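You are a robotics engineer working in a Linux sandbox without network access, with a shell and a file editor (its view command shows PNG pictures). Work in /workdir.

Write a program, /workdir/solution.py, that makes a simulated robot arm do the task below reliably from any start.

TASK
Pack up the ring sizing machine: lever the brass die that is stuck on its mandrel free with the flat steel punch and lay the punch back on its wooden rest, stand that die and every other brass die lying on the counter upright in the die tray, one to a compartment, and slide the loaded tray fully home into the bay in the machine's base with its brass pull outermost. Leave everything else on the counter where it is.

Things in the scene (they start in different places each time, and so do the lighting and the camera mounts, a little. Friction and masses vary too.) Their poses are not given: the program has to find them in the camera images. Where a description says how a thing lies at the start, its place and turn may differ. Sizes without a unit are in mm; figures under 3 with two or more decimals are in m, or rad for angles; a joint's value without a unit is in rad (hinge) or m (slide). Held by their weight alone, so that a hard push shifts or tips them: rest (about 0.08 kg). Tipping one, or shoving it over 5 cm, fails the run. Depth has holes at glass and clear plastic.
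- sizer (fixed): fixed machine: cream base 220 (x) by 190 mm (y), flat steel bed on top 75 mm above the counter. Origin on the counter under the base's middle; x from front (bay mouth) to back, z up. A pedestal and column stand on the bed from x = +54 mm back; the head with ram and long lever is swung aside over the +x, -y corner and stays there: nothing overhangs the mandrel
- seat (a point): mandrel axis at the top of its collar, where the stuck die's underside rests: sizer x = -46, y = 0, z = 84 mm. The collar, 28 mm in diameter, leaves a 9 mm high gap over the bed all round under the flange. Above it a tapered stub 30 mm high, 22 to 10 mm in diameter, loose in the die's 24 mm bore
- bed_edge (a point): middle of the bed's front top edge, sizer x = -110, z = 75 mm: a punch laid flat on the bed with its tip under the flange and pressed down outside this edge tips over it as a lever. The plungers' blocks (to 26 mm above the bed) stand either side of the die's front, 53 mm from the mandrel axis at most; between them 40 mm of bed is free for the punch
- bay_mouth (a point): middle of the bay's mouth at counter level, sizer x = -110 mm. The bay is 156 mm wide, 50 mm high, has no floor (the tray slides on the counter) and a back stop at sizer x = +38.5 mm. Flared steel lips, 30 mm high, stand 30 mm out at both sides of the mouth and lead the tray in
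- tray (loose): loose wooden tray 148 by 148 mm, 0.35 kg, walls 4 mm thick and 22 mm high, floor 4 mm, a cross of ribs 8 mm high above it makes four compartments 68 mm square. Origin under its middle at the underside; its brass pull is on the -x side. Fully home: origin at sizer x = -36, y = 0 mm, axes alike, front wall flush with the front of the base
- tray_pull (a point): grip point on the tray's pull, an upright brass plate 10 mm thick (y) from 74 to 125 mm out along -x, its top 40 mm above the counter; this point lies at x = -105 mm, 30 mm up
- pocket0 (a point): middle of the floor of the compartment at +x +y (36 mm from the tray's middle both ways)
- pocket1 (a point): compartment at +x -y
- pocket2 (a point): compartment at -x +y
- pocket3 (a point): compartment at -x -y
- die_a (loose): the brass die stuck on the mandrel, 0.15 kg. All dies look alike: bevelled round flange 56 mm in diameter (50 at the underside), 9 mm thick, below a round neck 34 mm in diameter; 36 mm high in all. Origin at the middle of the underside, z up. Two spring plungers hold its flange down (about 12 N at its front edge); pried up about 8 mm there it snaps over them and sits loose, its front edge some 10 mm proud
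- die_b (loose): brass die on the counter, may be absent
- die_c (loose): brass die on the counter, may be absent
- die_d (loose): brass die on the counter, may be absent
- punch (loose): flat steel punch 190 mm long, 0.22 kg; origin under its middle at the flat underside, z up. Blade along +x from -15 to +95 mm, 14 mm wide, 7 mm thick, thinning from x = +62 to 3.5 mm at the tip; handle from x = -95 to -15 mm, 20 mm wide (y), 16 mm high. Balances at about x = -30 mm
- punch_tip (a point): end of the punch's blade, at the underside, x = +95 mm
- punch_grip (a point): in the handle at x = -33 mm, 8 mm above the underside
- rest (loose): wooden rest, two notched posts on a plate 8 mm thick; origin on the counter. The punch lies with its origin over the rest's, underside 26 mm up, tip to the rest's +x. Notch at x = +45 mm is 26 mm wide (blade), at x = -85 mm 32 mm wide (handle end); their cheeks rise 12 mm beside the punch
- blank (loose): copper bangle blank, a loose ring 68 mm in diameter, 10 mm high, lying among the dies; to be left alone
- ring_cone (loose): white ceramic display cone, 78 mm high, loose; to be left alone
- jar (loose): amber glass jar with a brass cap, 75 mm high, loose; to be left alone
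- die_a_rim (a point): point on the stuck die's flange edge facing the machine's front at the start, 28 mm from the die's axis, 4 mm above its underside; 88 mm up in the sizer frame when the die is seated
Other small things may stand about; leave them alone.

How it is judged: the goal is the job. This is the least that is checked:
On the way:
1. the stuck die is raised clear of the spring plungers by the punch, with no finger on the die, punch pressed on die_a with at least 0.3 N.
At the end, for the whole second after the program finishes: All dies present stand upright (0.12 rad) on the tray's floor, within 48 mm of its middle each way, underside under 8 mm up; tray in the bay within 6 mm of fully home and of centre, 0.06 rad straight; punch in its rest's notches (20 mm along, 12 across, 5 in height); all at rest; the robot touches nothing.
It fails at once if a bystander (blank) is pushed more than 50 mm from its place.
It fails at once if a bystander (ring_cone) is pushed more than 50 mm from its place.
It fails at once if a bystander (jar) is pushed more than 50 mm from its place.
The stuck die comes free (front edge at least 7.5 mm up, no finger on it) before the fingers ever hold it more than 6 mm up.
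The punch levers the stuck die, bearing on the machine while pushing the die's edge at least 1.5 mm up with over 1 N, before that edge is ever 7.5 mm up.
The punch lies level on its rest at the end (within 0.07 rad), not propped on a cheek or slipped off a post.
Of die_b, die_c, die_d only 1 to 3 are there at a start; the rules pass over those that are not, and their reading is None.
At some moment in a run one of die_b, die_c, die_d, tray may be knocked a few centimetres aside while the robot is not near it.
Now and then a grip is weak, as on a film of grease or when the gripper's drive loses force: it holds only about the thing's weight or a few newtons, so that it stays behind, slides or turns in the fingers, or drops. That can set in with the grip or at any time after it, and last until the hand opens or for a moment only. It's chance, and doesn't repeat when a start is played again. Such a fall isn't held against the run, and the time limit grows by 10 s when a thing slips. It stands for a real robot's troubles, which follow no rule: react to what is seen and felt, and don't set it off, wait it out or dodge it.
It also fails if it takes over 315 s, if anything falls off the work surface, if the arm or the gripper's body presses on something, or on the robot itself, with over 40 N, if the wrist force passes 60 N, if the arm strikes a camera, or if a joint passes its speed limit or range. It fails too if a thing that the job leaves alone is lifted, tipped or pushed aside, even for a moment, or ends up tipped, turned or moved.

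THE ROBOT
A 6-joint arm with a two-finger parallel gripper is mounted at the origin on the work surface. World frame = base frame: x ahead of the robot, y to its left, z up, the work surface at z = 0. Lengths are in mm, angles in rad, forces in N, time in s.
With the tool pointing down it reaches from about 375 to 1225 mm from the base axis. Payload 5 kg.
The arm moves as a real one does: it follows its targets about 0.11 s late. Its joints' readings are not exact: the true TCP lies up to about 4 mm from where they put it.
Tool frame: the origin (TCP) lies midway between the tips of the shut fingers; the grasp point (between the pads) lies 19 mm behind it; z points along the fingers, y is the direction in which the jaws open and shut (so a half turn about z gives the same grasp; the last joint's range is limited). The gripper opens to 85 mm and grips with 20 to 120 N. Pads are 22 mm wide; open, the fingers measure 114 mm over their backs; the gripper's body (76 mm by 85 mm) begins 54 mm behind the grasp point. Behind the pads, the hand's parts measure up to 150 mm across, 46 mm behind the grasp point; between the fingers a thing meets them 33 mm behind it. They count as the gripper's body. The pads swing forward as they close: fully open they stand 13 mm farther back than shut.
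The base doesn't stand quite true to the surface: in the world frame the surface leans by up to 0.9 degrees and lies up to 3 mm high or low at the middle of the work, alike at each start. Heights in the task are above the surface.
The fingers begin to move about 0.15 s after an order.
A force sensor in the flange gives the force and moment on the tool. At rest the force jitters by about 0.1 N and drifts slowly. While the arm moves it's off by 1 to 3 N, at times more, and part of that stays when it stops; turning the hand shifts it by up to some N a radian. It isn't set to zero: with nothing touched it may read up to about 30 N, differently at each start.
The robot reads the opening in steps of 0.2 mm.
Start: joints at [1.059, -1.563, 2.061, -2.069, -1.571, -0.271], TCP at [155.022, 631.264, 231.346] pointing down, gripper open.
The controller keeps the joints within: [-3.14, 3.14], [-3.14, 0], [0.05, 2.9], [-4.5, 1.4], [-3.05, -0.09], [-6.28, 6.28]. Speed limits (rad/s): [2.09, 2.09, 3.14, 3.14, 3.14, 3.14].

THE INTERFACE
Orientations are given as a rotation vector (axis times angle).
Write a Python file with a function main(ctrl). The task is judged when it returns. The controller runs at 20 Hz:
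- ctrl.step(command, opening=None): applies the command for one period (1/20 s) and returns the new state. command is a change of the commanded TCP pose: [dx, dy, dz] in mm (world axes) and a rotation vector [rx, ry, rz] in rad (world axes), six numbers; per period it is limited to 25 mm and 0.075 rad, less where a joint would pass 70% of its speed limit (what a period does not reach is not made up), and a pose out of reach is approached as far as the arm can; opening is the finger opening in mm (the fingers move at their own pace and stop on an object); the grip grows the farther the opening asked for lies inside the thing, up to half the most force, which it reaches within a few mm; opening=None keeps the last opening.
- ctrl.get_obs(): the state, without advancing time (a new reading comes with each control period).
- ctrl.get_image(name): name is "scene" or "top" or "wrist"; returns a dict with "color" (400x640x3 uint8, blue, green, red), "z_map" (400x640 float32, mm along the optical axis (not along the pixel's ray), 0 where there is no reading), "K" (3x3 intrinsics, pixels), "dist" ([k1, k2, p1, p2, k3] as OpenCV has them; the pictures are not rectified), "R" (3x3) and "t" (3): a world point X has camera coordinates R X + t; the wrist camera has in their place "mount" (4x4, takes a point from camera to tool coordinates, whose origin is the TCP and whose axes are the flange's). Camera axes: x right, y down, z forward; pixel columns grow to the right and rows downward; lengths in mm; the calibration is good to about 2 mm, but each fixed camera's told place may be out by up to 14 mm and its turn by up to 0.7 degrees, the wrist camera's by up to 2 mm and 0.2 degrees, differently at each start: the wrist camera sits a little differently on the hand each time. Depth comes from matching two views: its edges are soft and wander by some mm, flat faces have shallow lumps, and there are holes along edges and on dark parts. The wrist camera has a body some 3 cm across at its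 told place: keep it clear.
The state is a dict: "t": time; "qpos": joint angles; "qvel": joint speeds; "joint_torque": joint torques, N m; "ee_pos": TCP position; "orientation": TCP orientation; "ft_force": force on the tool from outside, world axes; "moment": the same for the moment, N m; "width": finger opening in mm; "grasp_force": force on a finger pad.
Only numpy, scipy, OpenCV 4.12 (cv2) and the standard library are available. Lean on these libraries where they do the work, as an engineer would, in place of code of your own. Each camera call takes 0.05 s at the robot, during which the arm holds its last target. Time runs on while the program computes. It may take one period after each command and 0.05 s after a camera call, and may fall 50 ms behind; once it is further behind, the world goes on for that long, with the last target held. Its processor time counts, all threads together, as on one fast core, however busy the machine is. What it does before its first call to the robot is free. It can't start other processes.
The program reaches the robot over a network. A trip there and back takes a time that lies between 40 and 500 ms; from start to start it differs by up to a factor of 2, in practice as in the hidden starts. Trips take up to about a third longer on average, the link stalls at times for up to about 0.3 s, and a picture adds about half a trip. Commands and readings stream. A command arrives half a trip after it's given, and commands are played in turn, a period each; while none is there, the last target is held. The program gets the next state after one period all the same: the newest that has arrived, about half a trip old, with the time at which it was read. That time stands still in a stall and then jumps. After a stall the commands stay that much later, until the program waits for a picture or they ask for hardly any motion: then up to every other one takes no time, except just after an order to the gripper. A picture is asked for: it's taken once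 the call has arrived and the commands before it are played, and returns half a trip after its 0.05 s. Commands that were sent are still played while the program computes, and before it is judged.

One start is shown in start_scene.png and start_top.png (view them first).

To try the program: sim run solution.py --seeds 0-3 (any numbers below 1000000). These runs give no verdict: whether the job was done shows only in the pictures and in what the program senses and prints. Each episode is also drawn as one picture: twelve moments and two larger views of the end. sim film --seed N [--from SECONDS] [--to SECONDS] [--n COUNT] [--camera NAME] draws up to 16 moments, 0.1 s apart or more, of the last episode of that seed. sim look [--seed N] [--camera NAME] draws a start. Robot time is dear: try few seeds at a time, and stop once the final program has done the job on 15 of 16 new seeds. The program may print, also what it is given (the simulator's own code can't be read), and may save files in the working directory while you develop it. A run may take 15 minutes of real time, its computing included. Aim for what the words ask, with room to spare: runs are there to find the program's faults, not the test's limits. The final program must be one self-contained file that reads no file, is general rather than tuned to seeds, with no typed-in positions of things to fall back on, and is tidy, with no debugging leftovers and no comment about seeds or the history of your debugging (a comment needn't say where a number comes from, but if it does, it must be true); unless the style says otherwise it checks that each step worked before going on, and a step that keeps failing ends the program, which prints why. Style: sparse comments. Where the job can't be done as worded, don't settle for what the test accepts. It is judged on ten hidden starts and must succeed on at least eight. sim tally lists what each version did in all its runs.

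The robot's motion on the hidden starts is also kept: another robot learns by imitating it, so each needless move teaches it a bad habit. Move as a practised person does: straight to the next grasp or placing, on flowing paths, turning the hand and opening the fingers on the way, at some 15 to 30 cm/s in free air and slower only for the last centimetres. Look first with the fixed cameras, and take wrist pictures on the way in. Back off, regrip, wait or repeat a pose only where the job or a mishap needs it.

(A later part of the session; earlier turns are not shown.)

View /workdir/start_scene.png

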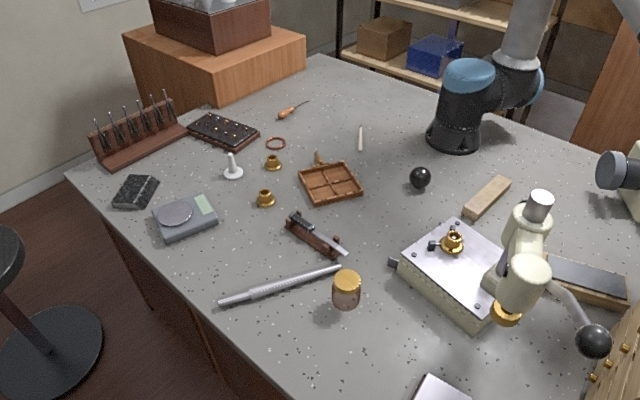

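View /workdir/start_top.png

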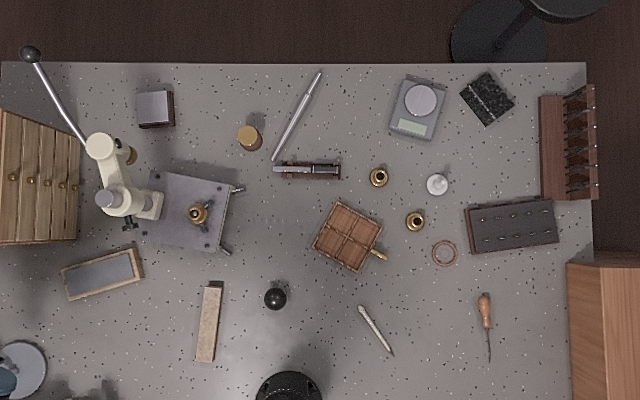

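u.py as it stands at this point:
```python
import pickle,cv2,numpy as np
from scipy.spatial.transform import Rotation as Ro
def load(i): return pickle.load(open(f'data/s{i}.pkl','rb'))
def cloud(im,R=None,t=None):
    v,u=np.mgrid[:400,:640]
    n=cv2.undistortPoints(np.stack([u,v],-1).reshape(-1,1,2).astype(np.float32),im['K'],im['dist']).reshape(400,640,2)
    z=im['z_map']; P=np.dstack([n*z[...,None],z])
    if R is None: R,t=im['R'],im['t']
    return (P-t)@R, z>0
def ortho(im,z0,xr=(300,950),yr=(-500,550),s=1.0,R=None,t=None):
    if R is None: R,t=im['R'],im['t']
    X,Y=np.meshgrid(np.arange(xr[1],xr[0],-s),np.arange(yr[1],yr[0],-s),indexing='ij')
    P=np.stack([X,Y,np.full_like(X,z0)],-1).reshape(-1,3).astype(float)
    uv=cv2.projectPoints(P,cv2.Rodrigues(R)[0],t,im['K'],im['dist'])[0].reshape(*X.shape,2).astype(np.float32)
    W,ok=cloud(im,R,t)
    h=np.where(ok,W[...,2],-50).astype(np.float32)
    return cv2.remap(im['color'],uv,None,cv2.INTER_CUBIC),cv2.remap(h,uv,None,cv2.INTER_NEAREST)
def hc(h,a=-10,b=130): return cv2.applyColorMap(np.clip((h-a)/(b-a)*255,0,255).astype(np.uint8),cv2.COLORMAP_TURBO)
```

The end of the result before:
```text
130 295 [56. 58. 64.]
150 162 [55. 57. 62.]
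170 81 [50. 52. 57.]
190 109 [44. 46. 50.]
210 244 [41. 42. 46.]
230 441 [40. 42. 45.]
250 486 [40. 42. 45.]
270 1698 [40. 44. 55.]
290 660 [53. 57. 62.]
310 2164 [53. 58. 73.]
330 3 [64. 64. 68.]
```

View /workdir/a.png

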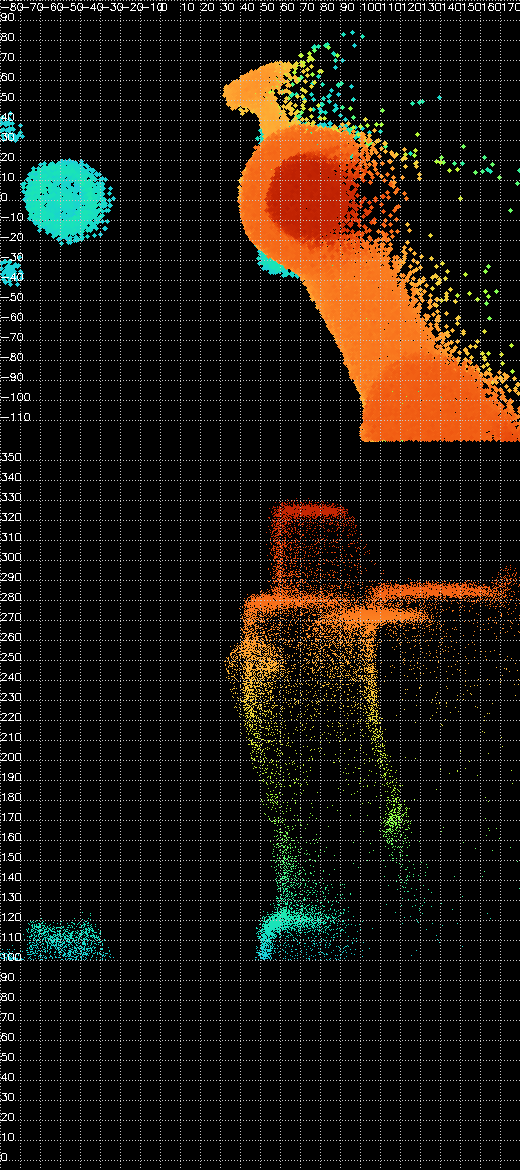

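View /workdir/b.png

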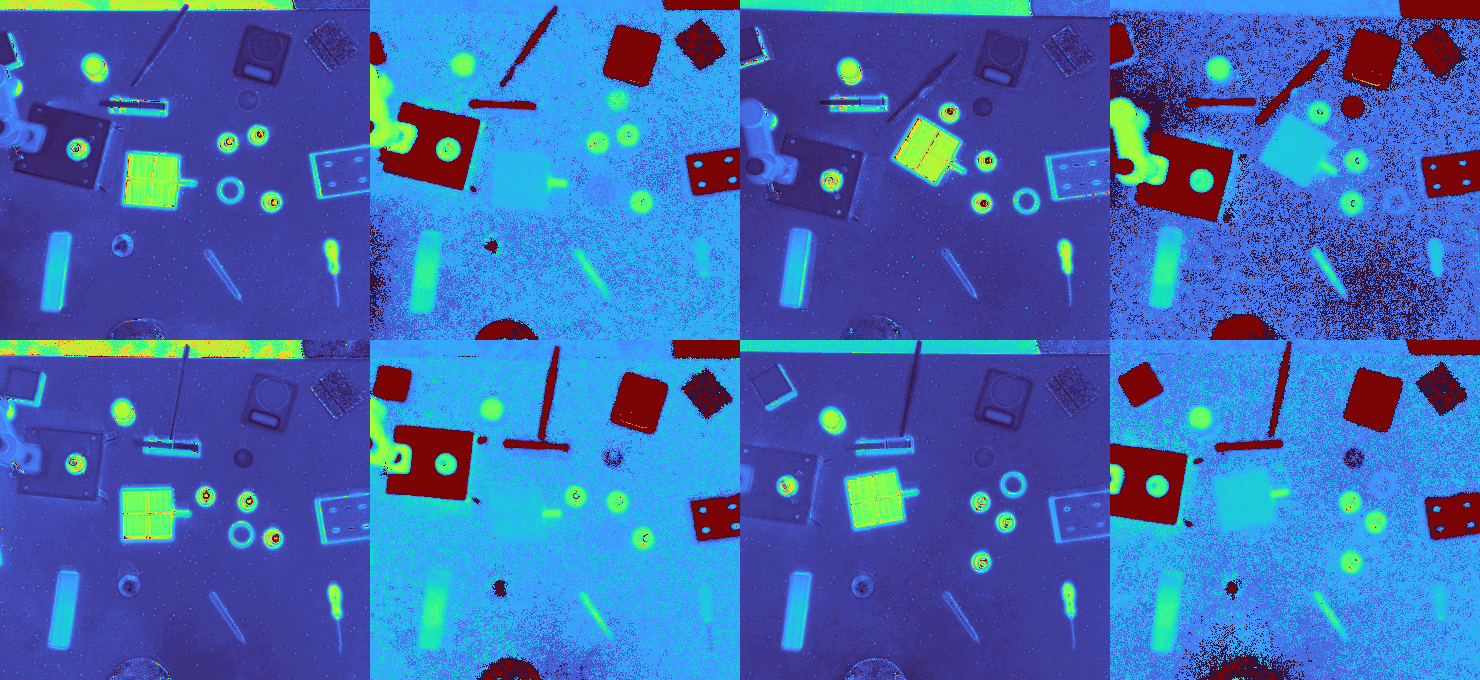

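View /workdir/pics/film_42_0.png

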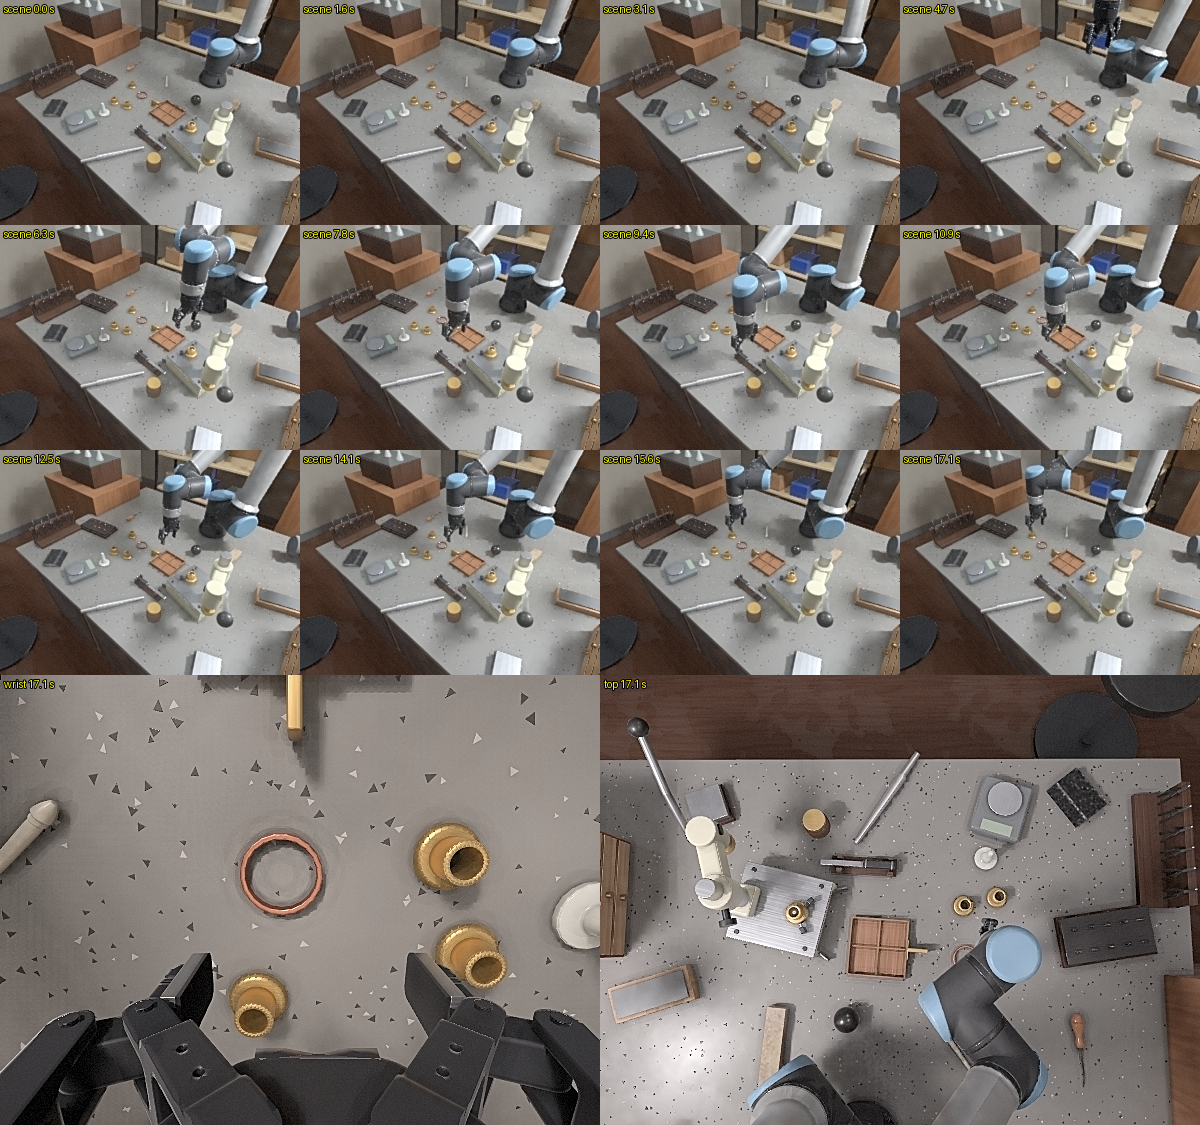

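```bash
cd /workdir; cat > solution.py <<'E'
"""Pack up the ring sizing machine: lever the stuck die free, load the tray, slide it home.

Poses are 4x4 matrices in the counter's frame (mm, z = height above the counter).
The hand's frame sits at the TCP: z up the fingers, x toward the wrist camera, y along the jaws.
"""
import cv2
import numpy as np
from numpy.linalg import inv, norm
from scipy import interpolate, ndimage, optimize
from scipy.spatial.transform import Rotation

DT = 0.05
FAST, NEAR, SLOW = 260.0, 70.0, 25.0   # mm/s
ACCEL = 700.0                          # mm/s^2
TURN_ARM = 220.0                       # mm of path that a radian counts for
FORCE_LIMIT = 28.0
TRIES = 4

CELL = 4.0
GRID_LO = np.array([100.0, -650.0])
GRID = (250, 340)

BED, EDGE_X, SEAT_X, SEAT_Z, HOME_X = 75.0, -110.0, -46.0, 84.0, -36.0
REST_Z = 26.0
TIP_X, TIP_IN = 95.0, -62.5
PRY_ANGLE = np.radians(19)
HANDLE, NECK, PULL = 20.0, 34.0, 10.0
PULL_GRIP = (-110.0, 0.0, 18.0)
NECK_GRIP = 19.0
POCKETS = [(36, 36), (36, -36), (-36, 36), (-36, -36)]


class Mishap(Exception):
    """A step went wrong and may be tried again."""


class GiveUp(Exception):
    """The job cannot be finished."""


# ---------------------------------------------------------------- geometry

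def frame(x=0.0, y=0.0, z=0.0, yaw=0.0, pitch=0.0, roll=0.0):
    T = np.eye(4)
    T[:3, :3] = Rotation.from_euler("ZYX", [yaw, pitch, roll]).as_matrix()
    T[:3, 3] = x, y, z
    return T


def coords(T):
    return np.r_[T[:3, 3], Rotation.from_matrix(T[:3, :3]).as_euler("ZYX")]


def apply(T, pts):
    return np.asarray(pts) @ T[:3, :3].T + T[:3, 3]


def local(T, pts):
    return (np.asarray(pts) - T[:3, 3]) @ T[:3, :3]


def yaw_of(T):
    return np.arctan2(T[1, 0], T[0, 0])


def tilt_of(T):
    return np.arccos(np.clip(T[2, 2], -1, 1))


def wrap(angle):
    return (angle + np.pi) % (2 * np.pi) - np.pi


def at_height(T, z):
    T = T.copy()
    T[2, 3] = z
    return T


def raised(T, dz):
    return at_height(T, T[2, 3] + dz)


def upright_axis(T, yaw):
    """The same round body, with its frame spun about its axis to head along yaw."""
    heading = T[:3, :3].T @ [np.cos(yaw), np.sin(yaw), 0]
    return T @ frame(yaw=np.arctan2(heading[1], heading[0]))


def signed_distance(*gaps):
    """Distance to a solid, from the signed gaps to it along each axis."""
    return np.sqrt(sum(np.maximum(g, 0) ** 2 for g in gaps)) + np.minimum(np.maximum.reduce(gaps), 0)


def gap(v, lo, hi):
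    return np.maximum(lo - v, v - hi)


def box(x0, x1, y0, y1, z0, z1):
    return lambda x, y: (gap(x, x0, x1), gap(y, y0, y1)), z0, z1


def tube(cx, cy, inner, outer, z0, z1):
    return lambda x, y: (gap(np.hypot(x - cx, y - cy), inner or -outer, outer),), z0, z1


class Model:
    """A body made of boxes and tubes, with its height map at 1 mm."""

    def __init__(self, span, solids):
        self.span, self.solids = span, solids
        self.top = max(z1 for _, _, z1 in solids)
        x, y = np.mgrid[-span:span + 1, -span:span + 1].astype(float)
        height = np.zeros(x.shape)
        for outline, _, z1 in sorted(solids, key=lambda s: s[2]):
            height += np.clip(0.5 - signed_distance(*outline(x, y)), 0, 1) * (z1 - height)
        self.sharp = ndimage.gaussian_filter(height, 1.5)
        self.soft = ndimage.gaussian_filter(height, 3.0)
        self.to_step = ndimage.distance_transform_edt(ndimage.morphological_gradient(height, 3) < 3)
        self.to_body = ndimage.distance_transform_edt(height < 1)

    def sample(self, image, q):
        return ndimage.map_coordinates(image, q[:, :2].T + self.span, order=1, mode="nearest")

    def distance(self, pose, pts):
        x, y, z = local(pose, pts).T
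        return np.minimum.reduce([signed_distance(*outline(x, y), gap(z, z0, z1))
                                  for outline, z0, z1 in self.solids])

    def covers(self, pose, pts, margin):
        return self.sample(self.to_body, local(pose, pts)) < margin


def punch_solids(z):
    return [box(-95, -15, -10, 10, z, z + 16), box(-15, 65, -7, 7, z, z + 7), box(65, 75, -7, 7, z, z + 6.1),
            box(75, 85, -7, 7, z, z + 5.1), box(85, 95, -7, 7, z, z + 4)]


REST_SOLIDS = [box(-100, 69, -23, 23, 0, 8), box(38, 52, -23, 23, 0, 26), box(-92, -78, -23, 23, 0, 26),
               box(38, 52, 13, 23, 0, 38), box(38, 52, -23, -13, 0, 38),
               box(-92, -78, 16, 23, 0, 38), box(-92, -78, -23, -16, 0, 38)]
PUNCH = Model(112, punch_solids(0))
REST = Model(124, REST_SOLIDS)
LOADED_REST = Model(124, REST_SOLIDS + punch_solids(REST_Z))
DIE = Model(44, [tube(0, 0, 12, 27.5, 0, 9), tube(0, 0, 12, 17, 0, 36)])
TRAY = Model(144, [box(-74, 74, -74, 74, 0, 4), box(-74, 74, -2, 2, 0, 12), box(-2, 2, -74, 74, 0, 12),
                   box(-74, -70, -74, 74, 0, 22), box(70, 74, -74, 74, 0, 22), box(-74, 74, -74, -70, 0, 22),
                   box(-74, 74, 70, 74, 0, 22), box(-125, -74, -5, 5, 0, 40)])
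SIZER = Model(164, [box(-110, 110, -95, 95, 0, BED), box(54, 110, -36, 36, 0, 120),
                    tube(SEAT_X, 0, 0, 28, SEAT_Z, 93), tube(SEAT_X, 0, 0, 17, SEAT_Z, 118),
                    tube(-73, 36, 0, 9, BED, 101), tube(-73, -36, 0, 9, BED, 101)])


# ---------------------------------------------------------------- perception

CELLS = np.c_[np.indices(GRID).reshape(2, -1).T * CELL + GRID_LO, np.zeros(GRID[0] * GRID[1])]


def cell_of(pts):
    ij = np.clip(np.round((pts[:, :2] - GRID_LO) / CELL).astype(int), 0, np.array(GRID) - 1)
    return np.ravel_multi_index(ij.T, GRID)


def cell_means(pts, values):
    cells = cell_of(pts)
    count = np.bincount(cells, minlength=len(CELLS))
    mean = np.bincount(cells, values, len(CELLS)) / np.maximum(count, 1)
    return mean.reshape(GRID).astype(np.float32), count.reshape(GRID) > 0


def counter_frame(pts):
    """The counter's frame in the world, from a plane fitted to the low points."""
    pts = pts[(abs(pts[:, 2]) < 40) & (norm(pts[:, :2], axis=1) < 1100)][::7]
    A = np.c_[pts[:, :2], np.ones(len(pts))]
    error = pts[:, 2] - np.percentile(pts[:, 2], 35)
    for band in (15, 8, 5, 3, 2):
        keep = abs(error) < band
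        plane = np.linalg.lstsq(A[keep], pts[keep, 2], rcond=None)[0]
        error = pts[:, 2] - A @ plane
    return frame(z=plane[2], pitch=-np.arctan(plane[0]), roll=np.arctan(plane[1]))


class View:
    """A picture as coloured points in the counter's frame."""

    def __init__(self, image, camera, stride):
        depth = image["z_map"]
        steady = cv2.morphologyEx(depth, cv2.MORPH_GRADIENT, np.ones((3, 3))) < 0.025 * depth
        v, u = np.nonzero(depth[::stride, ::stride])
        v, u = v * stride, u * stride
        rays = cv2.undistortPoints(np.c_[u, v].astype(np.float32)[:, None], image["K"], image["dist"])[:, 0]
        world = apply(camera, np.c_[rays, np.ones(len(u))] * depth[v, u, None])
        hue, saturation, _ = cv2.cvtColor(image["color"], cv2.COLOR_BGR2HSV)[v, u].T
        self.counter = counter_frame(world)
        self.pts = local(self.counter, world)
        self.steady = steady[v, u]
        self.saturation = saturation
        self.brass = (hue >= 16) & (hue <= 30) & (saturation > 70)
        self.keep(self.pts[:, 2] > -15)

    def keep(self, mask):
        self.pts, self.steady = self.pts[mask], self.steady[mask]
        self.saturation, self.brass = self.saturation[mask], self.brass[mask]

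    def scores(self, model, yaws, near=None, reach=60):
        """For each heading and cell, the share of the model's height map that the picture bears out."""
        pts = self.pts[self.pts[:, 2] < model.top + 15]
        height = cv2.GaussianBlur(cell_means(pts, pts[:, 2])[0], (0, 0), 0.5)
        n = int(model.span / CELL)
        lo, hi = np.zeros(2, int), np.array(GRID)
        if near is not None:
            middle = np.array(np.unravel_index(cell_of(near[None, :3, 3])[0], GRID))
            lo, hi = np.maximum(middle - int(reach / CELL), lo), np.minimum(middle + int(reach / CELL) + 1, hi)
        height = np.pad(height, n)[lo[0]:hi[0] + 2 * n, lo[1]:hi[1] + 2 * n]
        patch = np.c_[np.mgrid[-n:n + 1, -n:n + 1].reshape(2, -1).T * CELL, np.zeros((2 * n + 1) ** 2)]
        maps = []
        for yaw in yaws:
            q = local(frame(yaw=yaw), patch)
            mask = (model.sample(model.to_step, q) < 9).reshape(2 * n + 1, -1).astype(np.float32)
            shape = model.sample(model.soft, q).reshape(mask.shape).astype(np.float32) * mask
            maps.append((2 * cv2.matchTemplate(height, shape, cv2.TM_CCORR)
                         - cv2.matchTemplate(height ** 2, mask, cv2.TM_CCORR)) / (shape ** 2).sum())
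        return np.array(maps), GRID_LO + lo * CELL

    def locate(self, model, near=None, reach=60, turn=0.6, least=0.2):
        """Pose of a body that stands flat on the counter, anywhere or near a guess."""
        yaws = np.arange(-np.pi, np.pi, 0.11) if near is None else yaw_of(near) + np.arange(-turn, turn + 0.01, 0.1)
        maps, corner = self.scores(model, yaws, near, reach)
        k, *ij = np.unravel_index(maps.argmax(), maps.shape)
        if maps.max() < least:
            return None
        return self.align(model, frame(*(corner + CELL * np.array(ij)), 0, yaws[k]))

    def align(self, model, pose):
        """Refine place and heading on the steps of the model's height map."""
        pts = self.pts[(self.pts[:, 2] < model.top + 6) & (abs(self.pts[:, :2] - pose[:2, 3]).max(1) < model.span)]
        pts = thin(pts[model.sample(model.to_step, local(pose, pts)) < 8], 4000)

        def moved(d):
            return pose @ frame(d[0], d[1], 0, d[2] / 100)

        d = np.zeros(3)
        for image in (model.soft, model.sharp):
            d = optimize.least_squares(lambda d: model.sample(image, local(moved(d), pts)) - pts[:, 2], d,
                                       loss="soft_l1", f_scale=2, ftol=1e-4, max_nfev=12).x
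        return moved(d)

    def dies(self):
        """Places of the upright dies on the counter."""
        maps, corner = self.scores(DIE, [0.0])
        peaks = (maps[0] > 0.6) & (maps[0] == ndimage.maximum_filter(maps[0], 11))
        found = []
        for xy in corner + CELL * np.argwhere(peaks):
            if self.brass[norm(self.pts[:, :2] - xy, axis=1) < 26].mean() > 0.5:
                found.append(frame(*xy))
        return found


def thin(pts, count):
    return pts[np.linspace(0, len(pts) - 1, min(count, len(pts))).astype(int)]


def fit(model, pose, pts, bands=(10, 4)):
    """Full pose of a body from points on it, and how many of the points lie on its surface."""
    pts = pts[norm(pts - pose[:3, 3], axis=1) < model.span + bands[0]]

    def moved(d):
        return pose @ frame(*d[:3], *d[3:] / model.span)

    d = np.zeros(6)
    for band in bands:
        close = thin(pts[abs(model.distance(moved(d), pts)) < band], 900)
        if len(close) < 30:
            return pose, 0
        d = optimize.least_squares(lambda d: np.r_[model.distance(moved(d), close), 0.05 * d], d,
                                   loss="cauchy", f_scale=band / 5, ftol=1e-3, max_nfev=15).x
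    return moved(d), int((abs(model.distance(moved(d), pts)) < 1.5).sum())


def clusters(pts, least):
    """Groups of points that hang together seen from above, largest first."""
    filled = np.zeros(len(CELLS), bool)
    filled[cell_of(pts)] = True
    labels = ndimage.label(filled.reshape(GRID), np.ones((3, 3)))[0].ravel()[cell_of(pts)]
    groups = [pts[labels == k] for k in np.nonzero(np.bincount(labels) >= least)[0]]
    return sorted(groups, key=len, reverse=True)


# ---------------------------------------------------------------- the tray's way into the bay

def polyline(corners, step=4.0):
    corners = np.array(corners, float)
    return np.vstack([np.linspace(a, b, int(norm(b - a) / step) + 2) for a, b in zip(corners, corners[1:])])


BAY_SIDE = polyline([(40, 78), (-110, 78), (-140, 90), (-139, 95), (-110, 95)])
REST_OUTLINE = polyline([(-100, -23, 0), (69, -23, 0), (69, -8, 0), (96, -8, 0), (96, 8, 0), (69, 8, 0),
                         (69, 23, 0), (-100, 23, 0), (-100, -23, 0)])
TRAY_FOOTPRINT = [(-74, 74, 74), (-125, -74, 5)]
FINGER_FOOTPRINT = [(-122, -98, 16)]
HAND_FOOTPRINT = [(-150, -70, 65)]


def clearance(path, pts, footprint):
    """Least distance of the points from the footprint, at each (x, y, yaw) of the path."""
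    dx, dy = pts[:, 0] - path[:, :1], pts[:, 1] - path[:, 1:2]
    c, s = np.cos(path[:, 2:]), np.sin(path[:, 2:])
    x, y = c * dx + s * dy, abs(c * dy - s * dx)
    return np.min([signed_distance(gap(x, x0, x1), y - half).min(1) for x0, x1, half in footprint], axis=0)


def plan_slide(start, obstacles):
    """A smooth (x, y, yaw) path to home in the sizer's frame, or None.

    Each obstacle is (points, footprint, clearance wanted, clearance needed).
    """
    count, scale = 14, np.array([1, 1, 120.0])
    knots = np.r_[[0] * 3, np.linspace(0, 1, count - 2), [1] * 3]
    basis = interpolate.BSpline.design_matrix(np.linspace(0, 1, 56), knots, 3).toarray()
    fine = interpolate.BSpline.design_matrix(np.linspace(0, 1, 160), knots, 3).toarray()
    stiff = np.vstack([0.12 * np.diff(np.eye(count), 1, axis=0), 0.3 * np.diff(np.eye(count), 2, axis=0)])
    home = np.array([HOME_X, 0, 0])

    def controls(v):
        return np.vstack([start * scale, v.reshape(-1, 3), home - [25, 0, 0], home])

    def crowding(path):
        terms = []
        for pts, footprint, wanted, needed in obstacles:
            room = clearance(path / scale, pts, footprint)
            terms.append(0.15 * np.maximum(wanted - room, 0) + 3 * np.maximum(needed + 2 - room, 0))
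        return np.array(terms)

    def residuals(v):
        return np.r_[(stiff @ controls(v)).ravel(), crowding(basis @ controls(v)).ravel()]

    def jacobian(v):
        path = basis @ controls(v)
        base = crowding(path)
        slope = np.stack([crowding(path + 0.05 * e) - base for e in np.eye(3)], axis=-1) / 0.05
        return np.vstack([np.kron(stiff[:, 1:-2], np.eye(3)),
                          np.einsum("osk,sc->osck", slope, basis[:, 1:-2]).reshape(-1, len(v))])

    side = np.sign(start[1])
    for swing in (0.0, 0.25, 0.5):
        gate = [max(start[0], -220), 110 * swing * side, -swing * side]
        corners = [start, gate, [-150, 0, 0], home] if start[0] < -170 else [start, home]
        guess = thin(polyline(np.array(corners) * scale, 1.0), count)[1:-2]
        v = optimize.least_squares(residuals, guess.ravel(), jacobian, ftol=2e-3, max_nfev=40).x
        path = fine @ controls(v) / scale
        rooms = [(clearance(path, pts, footprint), needed) for pts, footprint, _, needed in obstacles]
        if all(room.min() >= min(needed, room[0] - 0.5) for room, needed in rooms):
            return path
    return None


# ---------------------------------------------------------------- motion

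def timed_path(poses, speeds, blend):
    """Pose coordinates, one row a period, along the poses with their corners rounded."""
    weight = np.array([1, 1, 1, TURN_ARM, TURN_ARM, TURN_ARM])
    corners = np.array([coords(T) for T in poses])
    corners[:, 3] = np.unwrap(corners[:, 3])
    corners *= weight
    distinct = norm(np.diff(corners, axis=0), axis=1) > 0.01
    if not distinct.any():
        return corners[-1:] / weight
    corners, speeds = corners[np.r_[True, distinct]], np.asarray(speeds, float)[distinct]
    legs = np.diff(corners, axis=0)
    lengths = norm(legs, axis=1)
    legs /= lengths[:, None]
    cuts = np.r_[0, np.minimum(blend, 0.49 * np.minimum(lengths[:-1], lengths[1:])), 0]
    pieces, limits = [], []
    for k, leg in enumerate(legs):
        a, b, corner = corners[k] + cuts[k] * leg, corners[k + 1] - cuts[k + 1] * leg, corners[k + 1]
        pieces.append(np.linspace(a, b, int(norm(b - a)) + 3, endpoint=False))
        limits.append(np.full(len(pieces[-1]), speeds[k]))
        if k + 1 < len(legs):
            u = np.linspace(0, 1, int(2 * cuts[k + 1]) + 2, endpoint=False)[:, None]
            pieces.append((1 - u) ** 2 * b + 2 * u * (1 - u) * corner + u ** 2 * (corner + cuts[k + 1] * legs[k + 1]))
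            bend = np.sqrt(1.5 * ACCEL * cuts[k + 1] / (norm(legs[k + 1] - leg) + 1e-6))
            limits.append(np.minimum(speeds[k] + u[:, 0] * (speeds[k + 1] - speeds[k]), bend))
    points = np.vstack(pieces + [corners[-1]])
    arc = np.r_[0, np.cumsum(norm(np.diff(points, axis=0), axis=1))]
    square = np.concatenate(limits + [[0]]) ** 2
    square[0] = 0
    gain = 2 * ACCEL * arc
    square = np.minimum(np.minimum.accumulate(square - gain) + gain,
                        np.minimum.accumulate((square + gain)[::-1])[::-1] - gain)
    speed = np.sqrt(np.maximum(square, 0))
    times = np.r_[0, np.cumsum(2 * np.diff(arc) / (speed[1:] + speed[:-1]))]
    ticks = np.clip(np.arange(0, times[-1] + 2 * DT, DT), 0, times[-1])
    rows = interpolate.interp1d(times, points, axis=0)(ticks)
    return ndimage.uniform_filter1d(rows, 3, axis=0, mode="nearest") / weight


class Robot:
    FLIP = frame(roll=np.pi)

    def __init__(self, ctrl):
        self.ctrl = ctrl
        self.state = ctrl.get_obs()
        self.counter = np.eye(4)
        self.target = self.tool()
        self.zero = self.state["ft_force"]
        self.held = None

    def tool(self):
        T = frame(*self.state["ee_pos"])
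        T[:3, :3] = Rotation.from_rotvec(self.state["orientation"]).as_matrix()
        return T

    @property
    def hand(self):
        """The commanded pose."""
        return inv(self.counter) @ self.target @ self.FLIP

    @property
    def measured(self):
        return inv(self.counter) @ self.tool() @ self.FLIP

    @property
    def force(self):
        return self.state["ft_force"] - self.zero

    def step(self, hand=None, opening=None):
        target = self.target if hand is None else self.counter @ hand @ self.FLIP
        turn = Rotation.from_matrix(target[:3, :3] @ self.target[:3, :3].T).as_rotvec()
        self.state = self.ctrl.step(np.r_[target[:3, 3] - self.target[:3, 3], turn], opening)
        self.target = target

    def wait(self, periods, opening=None):
        for _ in range(periods):
            self.step(opening=opening)

    def move(self, *legs, opening=None, blend=45.0, watch=None, limit=FORCE_LIMIT):
        """Flow through (pose, speed) legs; True if watch() ended the move early."""
        pressed = norm(self.force)
        for row in timed_path([self.hand] + [T for T, _ in legs], [v for _, v in legs], blend):
            self.step(frame(*row), opening)
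            if norm(self.force) > max(limit, pressed + 8):
                self.give_way()
                raise Mishap("the hand met resistance")
            if self.held and self.state["width"] < self.held - 5:
                self.held = None
                raise Mishap("the grip was lost")
            if watch and watch():
                return True
        return False

    def give_way(self):
        """Return to where the arm was when it felt the contact."""
        here, back = coords(self.hand), coords(self.measured)
        back[3] = here[3] + wrap(back[3] - here[3])
        for row in np.linspace(here, back, 2 + int(norm(back[:3] - here[:3]) / 12))[1:]:
            self.step(frame(*row))
        self.wait(8)

    def grip(self, width):
        widths = []
        for _ in range(50):
            self.step(opening=max(width - 10, 0))
            widths.append(self.state["width"])
            closed = self.state["grasp_force"] > 15 or widths[-1] < width - 6
            if closed and len(widths) > 2 and abs(widths[-1] - widths[-2]) < 0.3:
                break
        if abs(widths[-1] - width) > 5 or self.state["grasp_force"] < 15:
            raise Mishap("the grip did not take")
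        self.held = width

    def release(self, opening):
        self.held = None
        self.wait(7, opening)

    def look(self):
        """A wrist picture without the hand in it, taken once the arm has settled."""
        self.wait(3)
        image = self.ctrl.get_image("wrist")
        self.state = self.ctrl.get_obs()
        self.zero = self.state["ft_force"]
        view = View(image, self.tool() @ image["mount"], 2)
        self.counter = view.counter
        x, y, z = local(self.measured, view.pts).T
        fingers = (abs(x) < 16 + 0.3 * z) & (abs(y) > self.state["width"] / 2 - 1.5) & (abs(y) < 80) & (z > -4)
        view.keep(~fingers & ~((z > 40) & (np.hypot(x, y) < 90)))
        return view

    def overview(self):
        image = self.ctrl.get_image("top")
        world_to_camera = frame(*image["t"])
        world_to_camera[:3, :3] = image["R"]
        return View(image, inv(world_to_camera), 1)


# ---------------------------------------------------------------- the job

class Job:
    def __init__(self, ctrl):
        self.robot = Robot(ctrl)
        self.filled = set()
        self.shift = np.zeros(3)

    def run(self):
        self.survey()
        die = self.free_die()
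        self.stow(die, on_mandrel=True)
        while self.dies:
            self.dies.sort(key=lambda T: norm(T[:2, 3] - self.tray[:2, 3]))
            self.stow(self.dies.pop(0))
        self.slide_tray()

    # -- finding things

    def survey(self):
        robot = self.robot
        top = robot.overview()
        self.sizer, self.rest, self.tray = (top.locate(m, least=0.4) for m in (SIZER, LOADED_REST, TRAY))
        if self.sizer is None or self.rest is None or self.tray is None:
            raise GiveUp("the machine, the punch or the tray is not in the top picture")
        self.dies = top.dies()
        self.approach_machine(top.pts)
        sizer = robot.look().locate(SIZER, self.sizer, reach=40, turn=0.1)
        if sizer is None:
            raise GiveUp("the machine is not where the top camera saw it")
        self.shift = sizer[:3, 3] - self.sizer[:3, 3]
        self.sizer = sizer
        top.pts += self.shift
        for pose in [self.rest, self.tray] + self.dies:
            pose[:3, 3] += self.shift
        self.map_counter(top)

    def approach_machine(self, pts):
        """Take the shortest arch that clears the column, to look down on the bed."""
        start, goal = self.robot.hand, self.sizer @ frame(EDGE_X, 0, 210)
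        tall = thin(pts[(pts[:, 2] > 150) & (norm(pts[:, :2] - self.sizer[:2, 3], axis=1) < 260)], 300)
        a, b = coords(start), coords(goal)
        side = np.r_[self.sizer[:3, 1], 0, 0, 0]
        u = np.linspace(0, 1, 25)[:, None]
        arches = []
        for out in range(0, 200, 20):
            for up in range(0, 260, 20):
                rows = a + u * (b - a) + 6.75 * u ** 2 * (1 - u) * (out * side + [0, 0, up, 0, 0, 0])
                below = tall[:, 2] > rows[:, 2:3] - 30
                close = norm(tall[:, :2] - rows[:, None, :2], axis=2) < 110
                if not (below & close).any() and norm(rows[:, :2], axis=1).min() > min(390, norm(b[:2]) - 10):
                    arches.append(rows)
        if not arches:
            raise GiveUp("there is no clear way past the machine's column")
        rows = min(arches, key=lambda r: norm(np.diff(r[:, :3], axis=0), axis=1).sum())
        self.robot.move(*[(frame(*row), FAST) for row in rows[1:]])

    def map_counter(self, top):
        """Heights of the things to be left alone."""
        height = cv2.GaussianBlur(cell_means(top.pts, top.pts[:, 2])[0], (0, 0), 0.7).ravel()
        saturation = cell_means(top.pts, top.saturation)[0].ravel()
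        coloured = saturation > np.median(top.saturation) + 40
        other = (height > 7) | (coloured & (height > 2.5))
        known = [(SIZER, self.sizer, 12), (LOADED_REST, self.rest, 12), (TRAY, self.tray, 12)]
        for model, pose, margin in known + [(DIE, die, 12) for die in self.dies]:
            other &= ~model.covers(pose, CELLS, margin)
        x, y, _ = local(self.sizer, CELLS).T
        other &= ~((gap(x, -152, -100) < 0) & (gap(abs(y), 66, 108) < 0))
        labels = ndimage.label(other.reshape(GRID), np.ones((3, 3)))[0].ravel()
        other &= np.bincount(labels)[labels] > 8
        self.clutter = np.c_[CELLS[other, :2], height[other]]

    def strays(self, view):
        """Mask of the points that belong to nothing known."""
        mask = np.zeros(len(CELLS), bool)
        mask[cell_of(self.clutter)] = True
        mask = ndimage.binary_dilation(mask.reshape(GRID), iterations=2).ravel()
        stray = ~mask[cell_of(view.pts)] & view.steady & (gap(view.pts[:, 2], 3.5, 135) < 0)
        for model, pose in ((SIZER, self.sizer), (REST, self.rest), (TRAY, self.tray)):
            stray[stray] = model.distance(pose, view.pts[stray]) > 3.5
        return stray

    def travel(self, goal, hang=0.0, radius=55.0, clear=12.0):
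        """Legs to the goal, high enough for what hangs below the fingers."""
        here = self.robot.hand
        line = np.linspace(here[:3, 3], goal[:3, 3], 16)
        floor = np.full(len(line), 42.0)
        close = norm(self.clutter[:, :2] - line[:, None, :2], axis=2) < radius
        floor = np.maximum(floor, (close * np.minimum(self.clutter[:, 2] + 8, 90)).max(1))
        floor[SIZER.covers(self.sizer, line, min(radius, 50))] = 122
        floor += hang + clear
        legs = []
        if here[2, 3] < floor[:4].max():
            legs.append((at_height(here, floor[:4].max() + 10), FAST))
            line[:, 2] = np.linspace(legs[0][0][2, 3], goal[2, 3], len(line))
        low = np.nonzero(line[1:-1, 2] < floor[1:-1])[0] + 1
        if len(low):
            a, b = coords(here), coords(goal)
            b[3] = a[3] + wrap(b[3] - a[3])
            for k in sorted({low[0] - 1, min(low[-1] + 1, len(line) - 2)}):
                legs.append((at_height(frame(*(a + (b - a) * k / (len(line) - 1))), floor[low].max()), FAST))
        return legs + [(goal, FAST)]

    def recover(self, why, opening):
        """Let go and rise, ready to look again."""
        print(f"{self.robot.state['t']:.0f} s: {why}")
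        self.robot.release(opening)
        hand = self.robot.hand
        self.robot.move((at_height(hand, max(hand[2, 3] + 30, 110)), FAST))

    # -- the punch

    def free_die(self):
        """Lever the die free and put the punch back; returns the loose die's pose."""
        for attempt in range(TRIES):
            self.use_punch(PRY_ANGLE + 0.04 * attempt)
            die = self.see_stuck_die()
            if apply(inv(self.sizer) @ die, [-28, 0, 0])[2] > SEAT_Z + 5:
                return die
            print("the die is still held down")
        raise GiveUp("the die does not come free")

    def use_punch(self, angle):
        robot = self.robot
        robot.move(*self.travel(self.rest @ frame(-33, 0, 105)), opening=50)
        view = robot.look()
        rest = view.locate(LOADED_REST, self.rest, reach=30, turn=0.2, least=0.4)
        if rest is None:
            raise GiveUp("the punch is not on its rest")
        self.rest = rest
        punch = self.find_punch(view, rest @ frame(z=REST_Z))
        freed = False
        for _ in range(2 * TRIES):
            try:
                grasp = self.take_punch(punch)
                if not freed:
                    grasp = self.lever(grasp, angle)
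                    freed = True
                self.lay_punch(grasp)
                guess = self.rest @ frame(z=REST_Z)
            except Mishap as why:
                guess = robot.measured @ frame(33, 0, 10)
                self.recover(why, 50)
            punch = self.find_punch(robot.look(), guess)
            x, y, z, _, pitch, roll = coords(inv(self.rest) @ punch)
            if freed and abs(x) < 12 and abs(y) < 8 and abs(z - REST_Z) < 3 and np.hypot(pitch, roll) < 0.05:
                return
        raise GiveUp("the punch keeps getting away")

    def find_punch(self, view, guess):
        robot = self.robot
        for attempt in range(TRIES):
            pts = view.pts[self.strays(view) & ~view.brass]
            starts = [guess]
            for group in clusters(pts, 120)[:2]:
                middle = group.mean(0)
                axis = np.linalg.svd(group - middle, full_matrices=False)[2][0]
                along = (group - middle) @ axis
                if np.ptp(along) > 60:
                    for sign, end in ((1, along.max()), (-1, along.min())):
                        heading = frame(*middle + end * axis, np.arctan2(sign * axis[1], sign * axis[0]),
                                        -np.arcsin(sign * axis[2]))
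                        starts += [heading @ frame(-TIP_X, 0, -6), heading @ frame(yaw=np.pi) @ frame(TIP_X, 0, -14)]
            best, most = guess, 0
            for start in starts:
                pose, count = fit(PUNCH, start, pts)
                if count > most:
                    best, most = pose, count
                if self.whole_punch(best, pts):
                    return best
            middle = best if most > 100 else guess
            height = 190 + 40 * attempt
            over = frame(*apply(middle, [-33, 0, 0])[:2], height, yaw_of(robot.hand))
            robot.move(*self.travel(self.off_column(over)), opening=85)
            view, guess = robot.look(), middle
        raise GiveUp("the punch cannot be found lying on its underside")

    @staticmethod
    def whole_punch(pose, pts):
        """Whether the points bear out both handle and blade, right side up."""
        on = local(pose, pts[abs(PUNCH.distance(pose, pts)) < 1.5])
        handle = on[(on[:, 0] < -15) & (on[:, 2] > 14), 0]
        blade = on[(on[:, 0] > -15) & (on[:, 2] > 3), 0]
        return len(np.unique(handle // 8)) >= 7 and len(np.unique(blade // 8)) >= 9 and tilt_of(pose) < 0.7

    def off_column(self, pose):
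        """The pose, drawn back if need be so that the camera keeps clear of the column."""
        x, y, _ = local(self.sizer, pose[:3, 3])
        back = max(x + 80, 0) if abs(y) < 260 else 0
        return frame(*(-back * self.sizer[:3, 0])) @ pose

    def take_punch(self, punch):
        """Grip the handle; returns the punch's pose in the hand."""
        robot = self.robot
        x, y, z, yaw, pitch, _ = coords(punch @ frame(-33, 0, 8))
        floor = BED if SIZER.covers(self.sizer, np.array([[x, y, 0]]), 12)[0] else 0
        floor = max(floor, 8 * REST.covers(self.rest, np.array([[x, y, 0]]), 15)[0])
        hand = frame(x, y, z, yaw, pitch) @ frame(z=-min(17, z - floor - 3))
        above = hand @ frame(z=35)
        legs = self.travel(raised(above, 30)) if norm(above[:2, 3] - robot.hand[:2, 3]) > 25 else []
        robot.move(*legs, (above, FAST), (hand @ frame(z=12), FAST), (hand, NEAR), opening=40)
        robot.grip(HANDLE)
        grasp = inv(hand) @ punch
        tip = local(self.sizer, apply(punch, [TIP_X, 0, 0]))
        if np.hypot(tip[0] - SEAT_X, tip[1]) < 34 and tip[2] < SEAT_Z + 12:
            robot.move((hand @ frame(-25), NEAR))
        return grasp

    def punch_in_hand(self, view, grasp):
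        hand = self.robot.measured
        pts = view.pts[view.steady & (abs(local(hand, view.pts)[:, 1]) < 14) & ~view.brass]
        pts = pts[(SIZER.distance(self.sizer, pts) > 4) & (REST.distance(self.rest, pts) > 4) & (pts[:, 2] > 24)]
        best, most = None, 0
        for pitch in (0, 0.2, -0.2, 0.45, -0.45):
            pose, count = fit(PUNCH, hand @ frame(z=19, pitch=pitch) @ frame(z=-19) @ grasp, pts)
            if count > most:
                best, most = pose, count
            if most > 0.85 * len(pts):
                break
        if most < 150:
            raise Mishap("the punch is not in the hand")
        return inv(hand) @ best

    def lever(self, grasp, angle):
        """Slide the tip under the flange and tip the punch over the bed's edge."""
        robot = self.robot

        def holding(tip_x, height=0.0, pitch=0.0):
            edge = self.sizer @ frame(EDGE_X, 0, BED + height, 0, -pitch)
            return edge @ frame(tip_x - EDGE_X - TIP_X) @ inv(grasp)

        over = holding(-104, 32)
        robot.move((at_height(robot.hand, over[2, 3] + 8), FAST), (over, FAST), blend=30)
        grasp = self.punch_in_hand(robot.look(), grasp)
        robot.move((holding(-92, 6), 120), (holding(-80, 1.5), NEAR), (holding(TIP_IN, 1.2), 40), blend=8, limit=15)
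        loads = []

        def feel():
            loads.append(robot.force[2])

        reach = TIP_IN - EDGE_X
        arc = [holding(EDGE_X + (reach + 3.5 * np.sin(a)) / np.cos(a), -0.8, a) for a in np.linspace(0.06, angle, 8)]
        robot.move(*[(T, 45) for T in arc], watch=feel, limit=40)
        for _ in range(8):
            robot.step()
            feel()
        robot.move((holding(TIP_IN - 6, 1.5, 0.12), 120), (holding(-86, 4, 0.05), 120), (holding(-104, 32), FAST), blend=10)
        return grasp

    def lay_punch(self, grasp):
        robot = self.robot
        over = self.rest @ frame(z=REST_Z + 40) @ inv(grasp)
        robot.move((at_height(over, robot.hand[2, 3] + 6), FAST), (over, FAST), blend=30)
        view = robot.look()
        grasp = self.punch_in_hand(view, grasp)
        view.keep(PUNCH.distance(robot.measured @ grasp, view.pts) > 4)
        self.rest = view.align(REST, self.rest)
        hand = self.rest @ frame(z=REST_Z + 0.5) @ inv(grasp)
        hand = at_height(hand, max(hand[2, 3], 11))
        robot.move((raised(hand, 18), 150), (raised(hand, 5), NEAR), (hand, SLOW), blend=8, limit=12)
        robot.release(40)
        robot.move((raised(hand, 80), FAST))

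    # -- the dies

    def see_stuck_die(self):
        robot = self.robot
        robot.move(*self.travel(self.sizer @ frame(SEAT_X - 20, 0, 165, 0, -0.13)), opening=56)
        view = robot.look()
        die, count = fit(DIE, self.sizer @ frame(SEAT_X, 0, SEAT_Z + 3, 0, 0.12), view.pts[view.brass & view.steady])
        if count < 100:
            raise GiveUp("the die is not on its mandrel")
        return upright_axis(die, yaw_of(self.sizer))

    def stow(self, die, on_mandrel=False):
        robot = self.robot
        view = None
        for _ in range(TRIES):
            try:
                if on_mandrel:
                    grasp = self.take_stuck_die(die)
                else:
                    die, view = self.find_die(die)
                    grasp = self.take_die(die, view)
                self.place_die(grasp)
                return
            except Mishap as why:
                die = at_height(robot.measured, 0)
                self.recover(why, 56)
                on_mandrel = on_mandrel and norm(local(self.sizer, die[:3, 3])[:2] - [SEAT_X, 0]) < 40
                if on_mandrel:
                    die = self.see_stuck_die()
        raise GiveUp("a die keeps getting away")

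    def find_die(self, guess):
        robot = self.robot
        robot.move(*self.travel(frame(*guess[:2, 3], 95, yaw_of(robot.hand))), opening=56)
        view = robot.look()
        found = [T for T in view.dies() if not TRAY.covers(self.tray, T[None, :3, 3], 1)[0]]
        if not found:
            raise GiveUp("a die cannot be found")
        die = min(found, key=lambda T: norm(T[:2, 3] - guess[:2, 3]))
        return fit(DIE, die, view.pts[view.brass & view.steady])[0], view

    def take_stuck_die(self, die):
        robot = self.robot
        hand = frame(*apply(die, [0, 0, NECK_GRIP + 2]), yaw_of(self.sizer), -0.13)
        robot.move((hand @ frame(z=22), FAST), (hand, NEAR), opening=52, blend=15)
        robot.grip(NECK)
        robot.move((raised(hand, 14), NEAR), (raised(hand, 50), FAST))
        return inv(hand) @ die

    def take_die(self, die, view):
        robot = self.robot
        point = apply(die, [0, 0, NECK_GRIP])
        around = view.pts[view.steady & (view.pts[:, 2] > point[2] - 5) & (norm(view.pts - point, axis=1) < 130)]
        around = around[DIE.distance(die, around) > 5]

        def cost(turn):
            x, y, z = local(frame(*point, yaw_of(robot.hand) + turn), around).T
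            room = signed_distance(abs(x) - 13 - 0.15 * z, abs(y) - 36 - 0.5 * z).min(initial=8)
            return abs(turn) + 0.5 * (8 - room)

        hand = frame(*point, yaw_of(robot.hand) + min(np.linspace(-1.5, 1.5, 13), key=cost))
        robot.move((raised(hand, 40), FAST), (raised(hand, 12), FAST), (hand, NEAR), opening=52, blend=20)
        robot.grip(NECK)
        return inv(hand) @ upright_axis(die, yaw_of(hand))

    def place_die(self, grasp):
        robot = self.robot

        def holding(pocket, height):
            spot = apply(self.tray, [*POCKETS[pocket], height])
            return frame(*spot, yaw_of(robot.hand)) @ inv(grasp)

        free = [k for k in range(len(POCKETS)) if k not in self.filled]
        pocket = min(free, key=lambda k: norm(holding(k, 0)[:2, 3] - robot.hand[:2, 3]))
        robot.move(*self.travel(holding(pocket, 62), hang=NECK_GRIP + 3))
        view = robot.look()
        die, count = fit(DIE, robot.measured @ grasp, view.pts[view.brass & view.steady])
        if count < 100:
            raise Mishap("the die is not in the hand")
        grasp = inv(robot.measured) @ upright_axis(die, yaw_of(robot.hand))
        self.see_tray(view)
        hand = holding(pocket, 4.5)
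        robot.move((raised(hand, 40), FAST), (raised(hand, 8), 110), (hand, 35), blend=12, limit=14)
        robot.release(46)
        robot.move((raised(hand, 35), FAST))
        self.filled.add(pocket)

    # -- the tray

    def see_tray(self, view):
        tray = view.locate(TRAY, self.tray, reach=70)
        if tray is None:
            raise GiveUp("the tray cannot be found")
        self.tray = tray

    def plan_tray(self):
        start = coords(inv(self.sizer) @ self.tray)[[0, 1, 3]]
        rest = apply(inv(self.sizer) @ self.rest, REST_OUTLINE)
        clutter = local(self.sizer, self.clutter)
        clutter = clutter[(gap(clutter[:, 0], start[0] - 190, -100) < 0)
                          & (gap(clutter[:, 1], min(start[1], 0) - 160, max(start[1], 0) + 160) < 0)]
        low = TRAY_FOOTPRINT + FINGER_FOOTPRINT
        obstacles = [(BAY_SIDE, TRAY_FOOTPRINT, 12, 0.5), (BAY_SIDE * [1, -1], TRAY_FOOTPRINT, 12, 0.5),
                     (rest, low, 18, 3), (thin(clutter, 250), low, 22, 4),
                     (thin(clutter[clutter[:, 2] > 55], 60), HAND_FOOTPRINT, 10, 0)]
        path = plan_slide(start, [o for o in obstacles if len(o[0])])
        if path is None and plan_slide(start, obstacles[:2] + [o for o in obstacles[3:] if len(o[0])]) is not None:
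            raise GiveUp("the punch's rest stands in the tray's way into the bay, and is not to be moved")
        if path is None:
            raise GiveUp("the tray has no clear way into the bay")
        return path

    def slide_tray(self):
        robot = self.robot
        grip = frame(*PULL_GRIP)
        robot.move(*self.travel(self.tray @ frame(-90, 0, 110)), opening=36)
        for _ in range(TRIES + 1):
            self.see_tray(robot.look())
            x, y, _, yaw, _, _ = coords(inv(self.sizer) @ self.tray)
            if abs(x - HOME_X) < 3.5 and abs(y) < 4.5 and abs(yaw) < 0.05:
                return
            path = self.plan_tray()
            try:
                hand = self.tray @ grip
                robot.move((raised(hand, 45), FAST), (raised(hand, 12), FAST), (hand, NEAR), opening=30, blend=20)
                robot.grip(PULL)
                legs = [(self.sizer @ frame(x, y, 1, yaw) @ grip, np.interp(x, [-250, -200, -60, -42], [150, 70, 70, 20]))
                        for x, y, yaw in path[3::4]]
                robot.move(*legs)
                robot.release(30)
                robot.move((raised(robot.hand @ frame(-25), 95), FAST))
            except Mishap as why:
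                self.tray = at_height(robot.measured @ inv(grip), 0)
                self.recover(why, 30)
        raise GiveUp("the tray does not go home")


def main(ctrl):
    try:
        Job(ctrl).run()
        print("done")
    except (GiveUp, Mishap) as why:
        print(f"stopped: {why}")
E
cat > t6.py <<'E'
from u import load; import solution as s, numpy as np, time, pickle, cv2
from numpy.linalg import inv
ims=[]
for i in range(40):
    im=load(i)['top']; t=time.time()
    class C:
        def get_obs(_): return load(i)['obs']
        def get_image(_,n): return im
    j=s.Job(C()); top=j.robot.overview()
    sc=[top.scores(m,np.arange(-np.pi,np.pi,.11))[0].max().round(2) for m in (s.SIZER,s.LOADED_REST,s.TRAY)]; t=time.time()
    j.sizer,j.rest,j.tray=(top.locate(m,least=.4) for m in (s.SIZER,s.LOADED_REST,s.TRAY)); j.dies=top.dies(); t1=time.time()-t
    mv=[]; j.robot.move=lambda *l:mv.extend(l); t=time.time(); j.approach_machine(top.pts); t2=time.time()-t
    R=np.array([T[:3,3] for T,_ in mv])
    j.map_counter(top); t=time.time()
    try:
        p=j.plan_tray(); rest=s.apply(inv(j.sizer)@j.rest,s.REST_OUTLINE)
        r=[s.clearance(p,x,s.TRAY_FOOTPRINT+s.FINGER_FOOTPRINT).min().round(1) for x in (s.BAY_SIDE,s.BAY_SIDE*[1,-1],rest,s.local(j.sizer,j.clutter))]
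    except s.GiveUp as e: r=str(e); p=None
    print(i,*sc,len(j.dies),round(t1,2),round(t2,2),'z',R[:,2].max().round(),'plan',round(time.time()-t,2),np.array(r))
    if i in (0,2,4,7,11,15,35,36,37):
        I=np.full((420,600,3),255,np.uint8); px=lambda q:np.int32(np.c_[q[:,0]*.8+520,210-q[:,1]*.8])
        for q,c in ((s.local(j.sizer,j.clutter),(0,0,0)),(s.BAY_SIDE,(255,0,0)),(s.BAY_SIDE*[1,-1],(255,0,0)),(s.apply(inv(j.sizer)@j.rest,s.REST_OUTLINE),(0,0,255))):
            for a in px(q): cv2.circle(I,tuple(a),1,c,-1)
        if p is not None:
          for x,y,a in p[::12]: cv2.polylines(I,[px(s.apply(s.frame(x,y,0,a),[[-74,0,0],[-74,-74,0],[74,-74,0],[74,74,0],[-74,74,0],[-74,0,0],[-125,0,0]]))],0,(0,160,0))
        cv2.putText(I,str(i),(5,20),0,.7,(0,0,255)); ims.append(I)
cv2.imwrite('a.png',np.vstack([np.hstack(ims[k:k+3]) for k in (0,3,6)]))
E
OMP_NUM_THREADS=1 python3 t6.py
```

View /workdir/a.png

```text
Traceback (most recent call last):
  File "/workdir/t6.py", line 12, in <module>
    mv=[]; j.robot.move=lambda *l:mv.extend(l); t=time.time(); j.approach_machine(top.pts); t2=time.time()-t
                                                               ~~~~~~~~~~~~~~~~~~^^^^^^^^^
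  File "/workdir/solution.py", line 548, in approach_machine
    raise GiveUp("there is no clear way past the machine's column")
solution.GiveUp: there is no clear way past the machine's column
```

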